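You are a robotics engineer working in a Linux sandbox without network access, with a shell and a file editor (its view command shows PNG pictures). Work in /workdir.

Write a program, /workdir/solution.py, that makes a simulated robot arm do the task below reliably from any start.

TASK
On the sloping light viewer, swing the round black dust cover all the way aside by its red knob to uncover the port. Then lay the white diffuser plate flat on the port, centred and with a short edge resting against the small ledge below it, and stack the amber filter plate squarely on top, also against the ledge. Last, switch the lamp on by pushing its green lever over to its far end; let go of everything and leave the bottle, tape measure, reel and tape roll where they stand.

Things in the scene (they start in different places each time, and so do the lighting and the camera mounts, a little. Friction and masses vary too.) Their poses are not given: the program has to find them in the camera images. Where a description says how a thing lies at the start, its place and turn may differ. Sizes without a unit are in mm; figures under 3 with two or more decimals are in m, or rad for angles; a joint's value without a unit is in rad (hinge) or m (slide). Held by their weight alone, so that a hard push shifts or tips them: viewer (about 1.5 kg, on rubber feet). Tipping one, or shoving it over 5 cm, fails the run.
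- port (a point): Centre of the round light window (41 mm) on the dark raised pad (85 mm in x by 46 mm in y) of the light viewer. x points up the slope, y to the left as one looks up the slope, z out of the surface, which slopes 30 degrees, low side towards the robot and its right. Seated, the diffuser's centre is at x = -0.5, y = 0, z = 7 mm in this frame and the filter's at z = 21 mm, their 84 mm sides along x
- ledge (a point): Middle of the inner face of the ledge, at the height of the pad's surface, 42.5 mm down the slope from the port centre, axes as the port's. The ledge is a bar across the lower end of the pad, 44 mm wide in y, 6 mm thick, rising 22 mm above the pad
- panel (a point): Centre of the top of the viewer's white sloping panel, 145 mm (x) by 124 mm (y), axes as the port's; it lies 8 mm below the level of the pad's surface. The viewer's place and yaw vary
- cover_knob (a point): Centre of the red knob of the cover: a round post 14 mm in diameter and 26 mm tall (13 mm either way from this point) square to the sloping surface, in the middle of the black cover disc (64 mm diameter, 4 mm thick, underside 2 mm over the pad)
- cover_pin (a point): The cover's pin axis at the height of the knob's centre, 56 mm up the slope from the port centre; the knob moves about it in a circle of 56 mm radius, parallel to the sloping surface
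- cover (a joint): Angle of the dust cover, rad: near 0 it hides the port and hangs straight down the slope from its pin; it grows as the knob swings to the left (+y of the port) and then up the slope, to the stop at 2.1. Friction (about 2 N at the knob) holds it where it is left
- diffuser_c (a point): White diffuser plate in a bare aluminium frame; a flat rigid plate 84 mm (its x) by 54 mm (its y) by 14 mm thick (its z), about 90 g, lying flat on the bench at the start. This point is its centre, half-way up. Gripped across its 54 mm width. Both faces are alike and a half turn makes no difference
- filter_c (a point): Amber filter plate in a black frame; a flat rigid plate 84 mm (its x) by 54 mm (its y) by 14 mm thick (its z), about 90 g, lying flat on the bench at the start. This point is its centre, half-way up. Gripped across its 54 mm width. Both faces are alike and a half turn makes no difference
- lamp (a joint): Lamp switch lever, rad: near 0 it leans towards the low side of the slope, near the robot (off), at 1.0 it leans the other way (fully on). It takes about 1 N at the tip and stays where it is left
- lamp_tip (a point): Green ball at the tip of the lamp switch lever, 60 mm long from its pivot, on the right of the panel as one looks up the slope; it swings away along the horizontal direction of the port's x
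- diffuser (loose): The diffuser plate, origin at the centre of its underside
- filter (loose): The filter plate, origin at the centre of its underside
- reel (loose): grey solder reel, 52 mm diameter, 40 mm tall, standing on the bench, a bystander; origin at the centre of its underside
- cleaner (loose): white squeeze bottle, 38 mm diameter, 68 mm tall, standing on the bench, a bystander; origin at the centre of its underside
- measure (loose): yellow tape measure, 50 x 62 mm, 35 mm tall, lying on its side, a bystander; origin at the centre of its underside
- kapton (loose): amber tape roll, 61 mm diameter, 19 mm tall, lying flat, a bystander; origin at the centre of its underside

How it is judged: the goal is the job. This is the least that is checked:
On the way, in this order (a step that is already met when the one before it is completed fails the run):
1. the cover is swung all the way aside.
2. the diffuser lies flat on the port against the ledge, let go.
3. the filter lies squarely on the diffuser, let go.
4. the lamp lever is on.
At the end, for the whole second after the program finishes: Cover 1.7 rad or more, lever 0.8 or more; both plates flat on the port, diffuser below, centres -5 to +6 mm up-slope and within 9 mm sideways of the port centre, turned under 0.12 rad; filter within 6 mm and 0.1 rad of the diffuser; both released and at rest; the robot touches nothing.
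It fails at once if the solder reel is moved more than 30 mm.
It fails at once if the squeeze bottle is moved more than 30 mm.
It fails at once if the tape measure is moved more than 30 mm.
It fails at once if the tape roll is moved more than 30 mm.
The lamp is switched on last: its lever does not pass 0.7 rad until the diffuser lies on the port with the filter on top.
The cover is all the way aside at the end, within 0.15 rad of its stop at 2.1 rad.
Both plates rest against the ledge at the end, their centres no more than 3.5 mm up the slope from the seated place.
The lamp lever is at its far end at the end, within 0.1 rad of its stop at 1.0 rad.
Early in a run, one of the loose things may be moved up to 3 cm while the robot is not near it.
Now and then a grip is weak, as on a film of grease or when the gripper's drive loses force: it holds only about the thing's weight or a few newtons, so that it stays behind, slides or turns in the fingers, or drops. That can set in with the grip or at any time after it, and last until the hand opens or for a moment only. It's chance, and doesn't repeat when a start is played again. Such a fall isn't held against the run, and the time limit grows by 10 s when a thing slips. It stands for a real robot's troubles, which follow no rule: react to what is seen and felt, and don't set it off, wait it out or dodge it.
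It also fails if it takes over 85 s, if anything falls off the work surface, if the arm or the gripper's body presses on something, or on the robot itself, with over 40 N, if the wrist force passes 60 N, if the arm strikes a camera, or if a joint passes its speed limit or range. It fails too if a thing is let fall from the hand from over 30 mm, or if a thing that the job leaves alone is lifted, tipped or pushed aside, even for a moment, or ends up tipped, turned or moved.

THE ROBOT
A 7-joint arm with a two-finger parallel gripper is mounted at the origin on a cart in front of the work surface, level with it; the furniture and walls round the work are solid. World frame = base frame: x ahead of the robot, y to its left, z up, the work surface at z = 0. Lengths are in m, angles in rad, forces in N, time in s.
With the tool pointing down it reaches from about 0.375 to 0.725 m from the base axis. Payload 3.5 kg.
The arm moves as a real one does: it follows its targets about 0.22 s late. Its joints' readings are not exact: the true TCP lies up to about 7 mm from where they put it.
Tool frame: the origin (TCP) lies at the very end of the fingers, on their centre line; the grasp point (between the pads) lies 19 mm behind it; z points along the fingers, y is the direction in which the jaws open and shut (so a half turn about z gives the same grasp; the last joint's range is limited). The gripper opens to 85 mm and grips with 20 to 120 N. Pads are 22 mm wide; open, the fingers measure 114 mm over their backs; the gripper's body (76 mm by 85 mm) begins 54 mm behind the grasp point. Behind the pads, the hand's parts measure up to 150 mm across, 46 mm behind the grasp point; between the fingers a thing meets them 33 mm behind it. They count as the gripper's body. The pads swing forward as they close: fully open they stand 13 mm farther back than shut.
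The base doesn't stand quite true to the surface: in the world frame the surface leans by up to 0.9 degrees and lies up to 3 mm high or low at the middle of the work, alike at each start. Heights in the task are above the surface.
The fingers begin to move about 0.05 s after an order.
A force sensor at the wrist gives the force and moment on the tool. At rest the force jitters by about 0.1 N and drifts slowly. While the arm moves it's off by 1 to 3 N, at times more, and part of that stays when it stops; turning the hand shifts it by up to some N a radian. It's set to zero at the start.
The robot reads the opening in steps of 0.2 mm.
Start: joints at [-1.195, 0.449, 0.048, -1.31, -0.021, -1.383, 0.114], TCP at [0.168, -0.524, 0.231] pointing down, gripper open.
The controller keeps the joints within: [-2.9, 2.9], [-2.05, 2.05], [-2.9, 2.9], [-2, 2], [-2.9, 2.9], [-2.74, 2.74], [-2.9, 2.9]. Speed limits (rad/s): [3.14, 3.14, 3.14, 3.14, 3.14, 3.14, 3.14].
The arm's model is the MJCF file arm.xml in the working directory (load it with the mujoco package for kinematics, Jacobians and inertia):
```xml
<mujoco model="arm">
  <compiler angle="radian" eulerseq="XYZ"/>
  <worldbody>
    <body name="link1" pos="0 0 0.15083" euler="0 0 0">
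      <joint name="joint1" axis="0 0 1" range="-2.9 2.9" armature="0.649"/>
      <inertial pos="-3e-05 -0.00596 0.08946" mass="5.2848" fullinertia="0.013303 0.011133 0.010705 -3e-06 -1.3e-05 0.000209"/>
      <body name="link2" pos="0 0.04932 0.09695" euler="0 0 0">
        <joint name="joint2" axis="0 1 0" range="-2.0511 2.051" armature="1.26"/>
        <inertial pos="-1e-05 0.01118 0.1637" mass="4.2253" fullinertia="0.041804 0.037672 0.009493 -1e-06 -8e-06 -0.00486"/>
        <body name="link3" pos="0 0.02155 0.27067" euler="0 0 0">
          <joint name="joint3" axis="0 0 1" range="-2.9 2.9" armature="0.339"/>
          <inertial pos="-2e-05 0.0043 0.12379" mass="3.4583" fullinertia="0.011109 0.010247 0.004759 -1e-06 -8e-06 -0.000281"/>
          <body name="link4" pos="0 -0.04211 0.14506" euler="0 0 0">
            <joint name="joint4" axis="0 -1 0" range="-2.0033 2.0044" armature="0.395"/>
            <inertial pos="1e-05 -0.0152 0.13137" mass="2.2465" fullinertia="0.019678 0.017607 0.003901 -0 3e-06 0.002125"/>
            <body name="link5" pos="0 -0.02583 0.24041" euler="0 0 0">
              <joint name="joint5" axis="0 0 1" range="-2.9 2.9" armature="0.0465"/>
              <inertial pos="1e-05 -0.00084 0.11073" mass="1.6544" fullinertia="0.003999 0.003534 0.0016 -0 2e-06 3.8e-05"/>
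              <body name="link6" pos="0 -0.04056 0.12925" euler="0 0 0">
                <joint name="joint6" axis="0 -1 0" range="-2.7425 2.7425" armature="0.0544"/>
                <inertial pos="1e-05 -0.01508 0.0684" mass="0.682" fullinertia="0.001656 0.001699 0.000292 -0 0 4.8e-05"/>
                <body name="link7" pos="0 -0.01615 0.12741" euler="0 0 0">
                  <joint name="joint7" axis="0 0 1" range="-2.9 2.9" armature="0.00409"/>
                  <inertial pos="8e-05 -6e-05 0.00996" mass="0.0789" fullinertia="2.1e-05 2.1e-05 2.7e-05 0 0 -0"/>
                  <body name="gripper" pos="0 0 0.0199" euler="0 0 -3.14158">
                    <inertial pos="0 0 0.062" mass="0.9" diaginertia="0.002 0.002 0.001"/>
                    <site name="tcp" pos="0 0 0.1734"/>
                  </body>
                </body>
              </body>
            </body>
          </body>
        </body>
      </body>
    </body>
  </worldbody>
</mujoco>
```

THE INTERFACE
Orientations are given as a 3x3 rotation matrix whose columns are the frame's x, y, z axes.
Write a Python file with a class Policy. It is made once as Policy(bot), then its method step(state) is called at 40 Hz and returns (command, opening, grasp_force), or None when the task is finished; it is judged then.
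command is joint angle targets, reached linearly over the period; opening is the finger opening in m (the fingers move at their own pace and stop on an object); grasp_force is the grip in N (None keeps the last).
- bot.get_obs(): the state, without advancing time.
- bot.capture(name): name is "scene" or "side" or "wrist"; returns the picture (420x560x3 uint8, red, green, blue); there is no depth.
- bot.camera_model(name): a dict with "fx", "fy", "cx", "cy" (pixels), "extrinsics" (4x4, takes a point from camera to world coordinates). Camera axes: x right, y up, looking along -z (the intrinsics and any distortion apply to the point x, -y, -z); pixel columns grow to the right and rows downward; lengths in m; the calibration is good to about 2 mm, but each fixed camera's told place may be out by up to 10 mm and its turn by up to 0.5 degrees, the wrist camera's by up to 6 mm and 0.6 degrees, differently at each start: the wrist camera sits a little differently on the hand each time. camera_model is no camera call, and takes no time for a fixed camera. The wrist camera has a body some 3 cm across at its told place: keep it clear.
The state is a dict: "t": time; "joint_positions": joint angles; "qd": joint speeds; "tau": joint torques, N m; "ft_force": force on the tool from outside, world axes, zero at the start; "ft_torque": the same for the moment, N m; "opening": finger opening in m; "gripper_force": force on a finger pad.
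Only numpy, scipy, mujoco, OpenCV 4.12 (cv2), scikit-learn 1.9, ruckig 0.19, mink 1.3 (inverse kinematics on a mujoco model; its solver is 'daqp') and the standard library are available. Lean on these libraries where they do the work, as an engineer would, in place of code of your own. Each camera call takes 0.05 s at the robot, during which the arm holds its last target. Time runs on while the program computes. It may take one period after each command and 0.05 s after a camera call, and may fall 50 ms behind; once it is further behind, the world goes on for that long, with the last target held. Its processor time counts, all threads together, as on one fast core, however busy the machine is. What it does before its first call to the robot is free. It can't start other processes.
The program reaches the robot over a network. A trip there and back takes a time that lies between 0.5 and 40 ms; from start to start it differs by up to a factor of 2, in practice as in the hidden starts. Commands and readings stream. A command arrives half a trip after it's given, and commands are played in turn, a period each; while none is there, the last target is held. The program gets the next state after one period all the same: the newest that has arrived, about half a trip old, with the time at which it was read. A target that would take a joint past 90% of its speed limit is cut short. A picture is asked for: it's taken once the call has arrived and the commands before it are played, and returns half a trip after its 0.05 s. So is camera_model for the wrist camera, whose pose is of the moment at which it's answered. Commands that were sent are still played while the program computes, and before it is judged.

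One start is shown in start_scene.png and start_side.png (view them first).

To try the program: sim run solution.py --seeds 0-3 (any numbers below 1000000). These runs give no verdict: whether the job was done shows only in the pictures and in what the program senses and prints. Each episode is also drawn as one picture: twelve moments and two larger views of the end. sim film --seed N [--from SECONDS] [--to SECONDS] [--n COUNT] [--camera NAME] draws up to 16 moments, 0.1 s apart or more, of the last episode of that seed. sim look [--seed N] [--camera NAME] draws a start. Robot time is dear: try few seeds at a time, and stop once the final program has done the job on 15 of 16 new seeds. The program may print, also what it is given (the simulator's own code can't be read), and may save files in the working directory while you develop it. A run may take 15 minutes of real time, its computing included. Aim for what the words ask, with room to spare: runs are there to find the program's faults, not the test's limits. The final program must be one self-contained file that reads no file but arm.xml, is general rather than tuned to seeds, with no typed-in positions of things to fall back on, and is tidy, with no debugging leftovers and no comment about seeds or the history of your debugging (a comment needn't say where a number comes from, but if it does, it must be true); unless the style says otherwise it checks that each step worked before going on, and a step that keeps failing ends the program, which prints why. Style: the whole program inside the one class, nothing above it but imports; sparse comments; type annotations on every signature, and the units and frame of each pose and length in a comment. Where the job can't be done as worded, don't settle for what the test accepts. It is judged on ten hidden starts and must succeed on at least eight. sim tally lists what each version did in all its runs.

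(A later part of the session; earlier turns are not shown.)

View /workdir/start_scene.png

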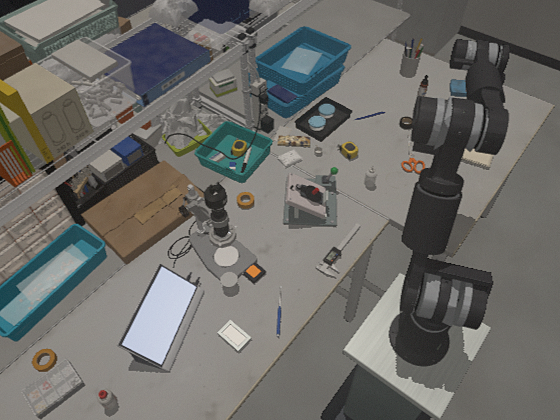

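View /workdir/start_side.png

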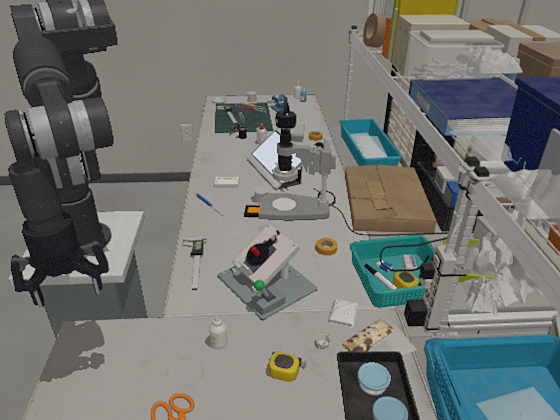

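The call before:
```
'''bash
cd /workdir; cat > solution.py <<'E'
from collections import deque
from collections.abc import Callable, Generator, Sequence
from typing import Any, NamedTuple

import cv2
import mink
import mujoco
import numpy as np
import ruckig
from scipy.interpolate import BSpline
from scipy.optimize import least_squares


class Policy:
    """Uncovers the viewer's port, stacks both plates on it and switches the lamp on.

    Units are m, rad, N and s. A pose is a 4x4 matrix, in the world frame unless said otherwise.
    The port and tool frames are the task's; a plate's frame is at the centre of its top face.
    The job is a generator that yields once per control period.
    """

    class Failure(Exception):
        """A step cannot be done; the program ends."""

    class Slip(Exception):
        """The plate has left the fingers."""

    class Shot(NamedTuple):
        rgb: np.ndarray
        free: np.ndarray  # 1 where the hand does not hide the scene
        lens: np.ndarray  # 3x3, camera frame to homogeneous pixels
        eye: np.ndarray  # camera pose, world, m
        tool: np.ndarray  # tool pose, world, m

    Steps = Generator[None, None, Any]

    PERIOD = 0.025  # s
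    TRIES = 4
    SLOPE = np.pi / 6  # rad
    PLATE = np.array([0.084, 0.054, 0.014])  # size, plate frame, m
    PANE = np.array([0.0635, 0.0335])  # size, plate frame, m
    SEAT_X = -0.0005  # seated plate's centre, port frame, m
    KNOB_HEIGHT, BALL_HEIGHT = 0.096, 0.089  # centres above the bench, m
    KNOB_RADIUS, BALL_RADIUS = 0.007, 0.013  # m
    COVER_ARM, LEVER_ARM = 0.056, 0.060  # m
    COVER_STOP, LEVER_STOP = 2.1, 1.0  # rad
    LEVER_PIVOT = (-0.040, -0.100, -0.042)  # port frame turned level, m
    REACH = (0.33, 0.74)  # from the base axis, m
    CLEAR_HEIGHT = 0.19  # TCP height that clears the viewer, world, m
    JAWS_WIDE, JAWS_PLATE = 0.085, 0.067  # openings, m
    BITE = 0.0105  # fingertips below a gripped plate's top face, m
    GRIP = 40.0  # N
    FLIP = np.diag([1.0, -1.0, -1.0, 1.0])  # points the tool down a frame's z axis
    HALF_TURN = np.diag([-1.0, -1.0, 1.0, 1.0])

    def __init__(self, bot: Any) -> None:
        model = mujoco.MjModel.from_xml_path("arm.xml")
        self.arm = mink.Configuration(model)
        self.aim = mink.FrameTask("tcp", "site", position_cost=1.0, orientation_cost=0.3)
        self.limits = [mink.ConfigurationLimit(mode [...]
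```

View /tmp/m.png

```text
[[ 0.2 -1.5  2.5  1.8 -4.2  3.   4.9  0.1 -2.2  3.7  3.8 -2.7 -0.1 -5.   4.   4.2 -0.1  2.1  3.4 -1.9  1.3 -2.9  1.1 -3.8  1.   3.5 -3.2 -1.8 -4.6 -2.1]
 [-1.6 -1.6 -2.1 -2.2  3.2  2.4 -0.3 -5.   1.1 -1.8 -1.5 -6.1 -0.8 -1.7  0.9 -2.3 -3.7 -0.  -2.7 -4.   2.7 -1.4  1.  -1.6  2.3 -1.2 -0.9 -0.6  2.1 -3.6]
 [ 4.6  3.7  0.5  7.2  0.2  2.7  3.9  0.1  0.   5.2  0.   2.9  4.8  1.3  3.1 -1.6 -0.4 -1.3  3.9  2.4 -2.2  6.7  2.6  3.4  6.4  0.5  2.6 -1.4  0.2  2.8]
 [ 1.   1.   1.   1.   1.   1.   1.   1.   1.   1.   1.   1.   1.   1.   1.   1.   1.   1.   1.   1.   1.   1.   1.   1.   1.   1.   1.   1.   1.   1. ]] [ 0.1508 -1.0496  2.1692  1.    ] [2.9312 2.2513 2.5167 0.    ]
data/s_00.png [ 502.769 -236.945    0.566] [0.81, 0.73, 0.7] [399. 291.   0.] [0.7, 0.7] [502.12  94.07  -0.1 ] 0.44
data/s_010.png [ 504.131 -106.798    0.719] [0.82, 0.78, 0.76] [388.24 112.42   0.31] [0.96, 0.76, 0.73] [405.44 335.09  -0.42] 0.48
data/s_011.png [ 488.736 -199.54     0.443] [0.8, 0.78, 0.73] [447.65 337.2    0.42] [0.92, 0.65, 0.6] [410.77  44.29  -0.31] 0.43
data/s_012.png [ 479.828 -140.013    0.398] [0.83, 0.76, 0.76] [428.88 158.27  -0.31] [0.95, 0.71, 0.71] [461.1  306.52  -0.1 ] 0.39
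data/s_013.png [541.543 -86.836   0.571] [0.79, 0.78, 0.77] [399.19 319.33  -0.31] [0.95, 0.76, 0.68] [462. 102.   0.] 0.47
data/s_014.png [ 494.88  -121.042    0.573] [0.8, 0.76, 0.75] [441. 117.   0.] [0.95, 0.76] [424.8  336.88   0.42] 0.47
data/s_015.png None [0.8, 0.74, 0.73] [450. 135.   0.] [0.94, 0.71, 0.7] [411.7  257.67  -0.52] 0.46
data/s_04.png [ 448.438 -166.439    0.627] [0.81, 0.78, 0.77] [464.46 216.87  -0.42] [0.96, 0.74] [440.75 116.67   0.1 ] 0.44
data/s_05.png [ 508.741 -178.877    0.464] [0.78, 0.74, 0.73] [428.23 243.65  -0.31] [0.92, 0.7, 0.68] [464.16  52.2   -0.21] 0.41
data/s_06.png [465.299 -88.251   0.536] [0.85, 0.8, 0.77] [378.78 134.65  -0.52] [0.96, 0.75, 0.74] [346.36 334.87  -0.21] 0.4
data/s_07.png [ 503.834 -126.537    0.583] [0.8, 0.75, 0.75] [445.87  80.67   0.31] [0.95, 0.73, 0.71] [408.15 235.6    0.31] 0.4
data/s_08.png [479.515 -60.113   0.502] [0.8, 0.75, 0.74] [419.35 337.02   0.31] [0.93, 0.71, 0.66] [417.47  96.58  -0.42] 0.48
data/s_09.png [458.54  -76.227   0.68 ] [0.81, 0.77, 0.74] [390. 165.   0.] [0.93, 0.77, 0.72] [383.46 256.21  -0.42] 0.44
data/s_50.png [ 495.915 -136.608    0.801] [0.78, 0.73, 0.72] [373.95 256.8    0.21] [0.93, 0.79, 0.72] [453.42  49.36  -0.31] 0.43
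data/s_51.png [ 455.905 -204.726    0.532] [0.81, 0.74, 0.73] [468. 132.   0.] [0.95, 0.76, 0.68] [410.23 281.7   -0.1 ] 0.46
data/s_52.png [ 477.977 -149.093    0.495] [0.79, 0.77, 0.77] [347.41 266.76  -0.31] [0.95, 0.74, 0.69] [434.44 110.23  -0.1 ] 0.43
data/s_53.png [441.334 -99.305   0.715] [0.81, 0.8, 0.78] [416.26 120.13   0.1 ] [0.95, 0.75, 0.72] [458.93 301.74  -0.21] 0.43
data/s_54.png [ 532.801 -111.587    0.595] [0.8, 0.77, 0.76] [450.06  88.64  -0.42] [0.95, 0.61] [402.87 290.66   0.31] 0.43
data/s_55.png [ 566.466 -102.735    0.542] [0.79, 0.75, 0.7] [450.56  72.5    0.42] [0.94, 0.72, 0.71] [401.31 334.32   0.31] 0.43
data/s_56.png [ 500.788 -205.068    0.732] [0.82, 0.77, 0.77] [450.82 263.59  -0.21] [0.94, 0.75] [413.59 116.83   0.1 ] 0.45
data/s_57.png [ 462.378 -178.152    0.552] [0.8, 0.77, 0.76] [444.  42.   0.] [0.95, 0.55, 0.5] [387. 270.   0.] 0.44
data/s_58.png [494.224 -90.265   0.516] [0.81, 0.77, 0.76] [411. 312.   0.] [0.91, 0.75] [493.73 137.23   0.31] 0.47
data/s_59.png [ 498.678 -189.406    0.778] [0.77, 0.76, 0.72] [383.5  261.34  -0.31] [0.81, 0.8, 0.68] [496.37  88.29  -0.21] 0.42
data/s_60.png [ 537.175 -199.443    0.773] [0.76, 0.72, 0.72] [415.06 329.25   0.42] [0.92, 0.74] [411.15  69.02  -0.63] 0.38
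data/s_61.png [506.357 -69.338   0.708] [0.76, 0.74, 0.73] [423.26 154.31   0.52] [0.93, 0.7, 0.68] [349.3  300.63   0.21] 0.45
data/s_62.png [460.713 -84.032   0.56 ] [0.81, 0.76, 0.76] [722.05   9.21  -0.52] [0.96, 0.77, 0.68] [405.72 298.85  -0.42] 0.44
data/s_63.png [540.162 -61.694   0.631] [0.8, 0.79, 0.78] [410.75 296.65  -0.31] [0.95, 0.76, 0.67] [435.26  46.07  -0.21] 0.39
data/s_64.png [ 477.473 -118.066    0.582] [0.8, 0.8, 0.77] [402.59  49.31   0.1 ] [0.97, 0.81, 0.71] [351.26 221.9    0.1 ] 0.43
data/s_65.png [ 470.026 -132.319    0.519] [0.79, 0.73, 0.72] [481.16 143.75  -0.42] [0.91, 0.68, 0.64] [454.46 290.29  -0.42] 0.44
data/s_66.png [ 468.737 -133.666    0.664] [0.82, 0.78, 0.76] [475.39 105.02  -0.21] [0.95, 0.8] [362.29 318.48   0.31] 0.43
data/s_67.png [ 508.634 -209.387    0.509] [0.81, 0.77, 0.76] [459. 306.   0.] [0.95, 0.76, 0.74] [468.53  92.31  -0.73] 0.37
data/s_68.png [ 531.977 -123.758    0.668] [0.81, 0.74, 0.72] [376.77 315.67   0.21] [0.92, 0.75, 0.69] [445.15 170.4    0.52] 0.45
data/s_69.png [ 517.862 -160.354    0.719] [0.81, 0.74, 0.74] [379.4  245.03  -0.21] [0.95, 0.74, 0.72] [444.16 142.91   0.21] 0.42
data/s_70.png [ 530.484 -141.468    0.589] [0.8, 0.75, 0.75] [386.38 299.31   0.21] [0.94, 0.69, 0.51] [466.22  76.3   -0.21] 0.41
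data/s_71.png [ 512.748 -131.526    0.681] [0.81, 0.79, 0.77] [383.64  72.24  -0.42] [0.97, 0.76, 0.75] [364.82 223.25  -0.31] 0.38
data/s_72.png [ 464.982 -234.689    0.398] [0.8, 0.73, 0.72] [356.33 320.21  -0.63] [0.93, 0.69, 0.69] [403.16  68.23  -0.21] 0.42
data/s_73.png [531.133 -77.113   0.567] [0.81, 0.74, 0.71] [401.99 284.54   0.1 ] [0.93, 0.75] [404.52 132.35  -0.21] 0.41
data/s_74.png [ 497.782 -102.883    0.625] [0.82, 0.79, 0.75] [457.86 160.27   0.31] [0.95, 0.72, 0.71] [490.88 269.39   0.21] 0.4
data/s_75.png [ 516.005 -209.37     0.666] [0.81, 0.76, 0.76] [478.77 252.54   0.42] [0.95, 0.71, 0.6] [419.48 103.64   0.31] 0.4
data/s_76.png [ 530.51  -124.931    0.663] [0.78, 0.73, 0.72] [435.3  121.53   0.42] [0.94, 0.71, 0.69] [469.59 303.92  -0.52] 0.44
data/s_77.png [ 482.052 -218.43     0.597] [0.79, 0.77, 0.76] [487.67  96.95   0.21] [0.95, 0.71, 0.66] [411.29 283.14   0.21] 0.34
data/s_78.png [544.702 -97.379   0.818] [0.81, 0.78, 0.77] [437.14 300.23  -0.21] [0.95, 0.79, 0.76] [468.94  86.8   -0.42] 0.37
data/s_79.png [ 480.414 -206.567    0.458] [0.8, 0.78, 0.76] [333. 294.   0.] [0.95, 0.77, 0.74] [445.9   75.84  -0.1 ] 0.39
0.45 2.6 [ 0.3   0.56 -0.11 -1.89  0.09 -0.7  -2.56] 0.003
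0.45 2.9 [ 0.27  0.55 -0.07 -1.9   0.06 -0.7  -2.83] 0.001
0.45 3.1 [ 0.62  0.75 -0.58 -1.75  0.54 -0.8   2.86] 0.003
0.45 3.3 [ 0.47  0.64 -0.34 -1.82  0.3  -0.73  2.85] 0.003
0.45 3.5 [ 0.3   0.56 -0.11 -1.89  0.09 -0.7   2.83] 0.003
0.45 3.7 [ 0.3   0.56 -0.11 -1.89  0.09 -0.7   2.63] 0.001
0.52 2.6 [ 0.3   0.65  0.01 -1.69 -0.   -0.8  -2.49] 0.001
0.52 2.9 [ 0.29  0.65  0.02 -1.7  -0.02 -0.8  -2.78] 0.001
0.52 3.1 [ 0.14  0.61  0.22 -1.76 -0.18 -0.79 -2.85] 0.001
0.52 3.3 [-0.12  0.59  0.57 -1.85 -0.42 -0.82 -2.84] 0.001
0.52 3.5 [-0.36  0.63  0.89 -1.93 -0.62 -0.89 -2.85] 0.001
0.52 3.7 [ 0.3   0.65  0.01 -1.69 -0.   -0.8   2.69] 0.001
0.55 2.6 [ 0.68  0.7   0.02 -1.59 -0.02 -0.85 -2.49] 0.001
0.55 2.9 [ 0.67  0.7   0.04 -1.6  -0.03 -0.85 -2.78] 0.001
0.55 3.1 [ 0.53  0.66  0.24 -1.66 -0.2  -0.85 -2.85] 0.001
0.55 3.3 [ 0.28  0.65  0.58 -1.75 -0.44 -0.88 -2.84] 0.001
0.55 3.5 [ 0.05  0.69  0.91 -1.83 -0.66 -0.95 -2.85] 0.001
0.55 3.7 [ 0.68  0.7   0.02 -1.59 -0.02 -0.85  2.7 ] 0.001
0.4 2.6 [ 1.09  0.61 -0.46 -1.94  0.42 -0.69 -2.83] 0.001
0.4 2.9 [ 1.28  0.81 -0.8  -1.85  0.78 -0.83  2.86] 0.003
0.4 3.1 [ 1.16  0.67 -0.58 -1.91  0.53 -0.73  2.86] 0.003
0.4 3.3 [ 1.1   0.62 -0.49 -1.93  0.44 -0.7   2.73] 0.002
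0.4 3.5 [ 1.09  0.61 -0.47 -1.94  0.42 -0.69  2.55] 0.003
0.4 3.7 [ 1.09  0.61 -0.47 -1.94  0.42 -0.69  2.35] 0.001
0.47 -0.1 0.3 [ 0.13  0.46 -0.59 -1.96  1.09 -0.64 -1.52]
0.47 -0.1 0.3 [ 0.27  0.34 -0.76 -1.96  0.92 -0.73 -1.37]
0.47 -0.1 0.5 [-0.17  0.39 -0.28 -1.95  0.9  -0.68 -1.6 ]
0.47 -0.1 0.5 [-0.18  0.25 -0.32 -1.95  0.75 -0.79 -1.48]
0.47 -0.1 1.0 [-0.57  0.43  0.15 -1.83  0.6  -0.9  -1.82]
0.47 -0.1 1.0 [-0.61  0.35  0.1  -1.78  0.57 -1.06 -1.8 ]
0.47 -0.18 0.3 [-0.42  0.38 -0.14 -1.94  0.81 -0.61 -1.46]
0.47 -0.18 0.3 [-0.43  0.24 -0.17 -1.94  0.69 -0.73 -1.36]
0.47 -0.18 0.5 [-0.62  0.39  0.07 -1.9   0.7  -0.7  -1.57]
0.47 -0.18 0.5 [-0.67  0.27  0.05 -1.89  0.63 -0.84 -1.52]
0.47 -0.18 1.0 [-0.72  0.51  0.17 -1.7   0.53 -1.   -1.88]
0.47 -0.18 1.0 [-0.76  0.45  0.14 -1.63  0.51 -1.16 -1.87]
0.6 -0.1 0.3 [-0.35  0.47  0.18 -1.8   0.39 -0.45 -0.83]
0.6 -0.1 0.3 [-0.35  0.34  0.12 -1.82  0.42 -0.57 -0.85]
0.6 -0.1 0.5 [-0.43  0.5   0.21 -1.73  0.47 -0.58 -1.11]
0.6 -0.1 0.5 [-0.44  0.39  0.15 -1.73  0.49 -0.72 -1.13]
0.6 -0.1 1.0 [-0.5   0.64  0.23 -1.48  0.46 -0.95 -1.58]
0.6 -0.1 1.0 [-0.54  0.56  0.2  -1.44  0.46 -1.09 -1.58]
```

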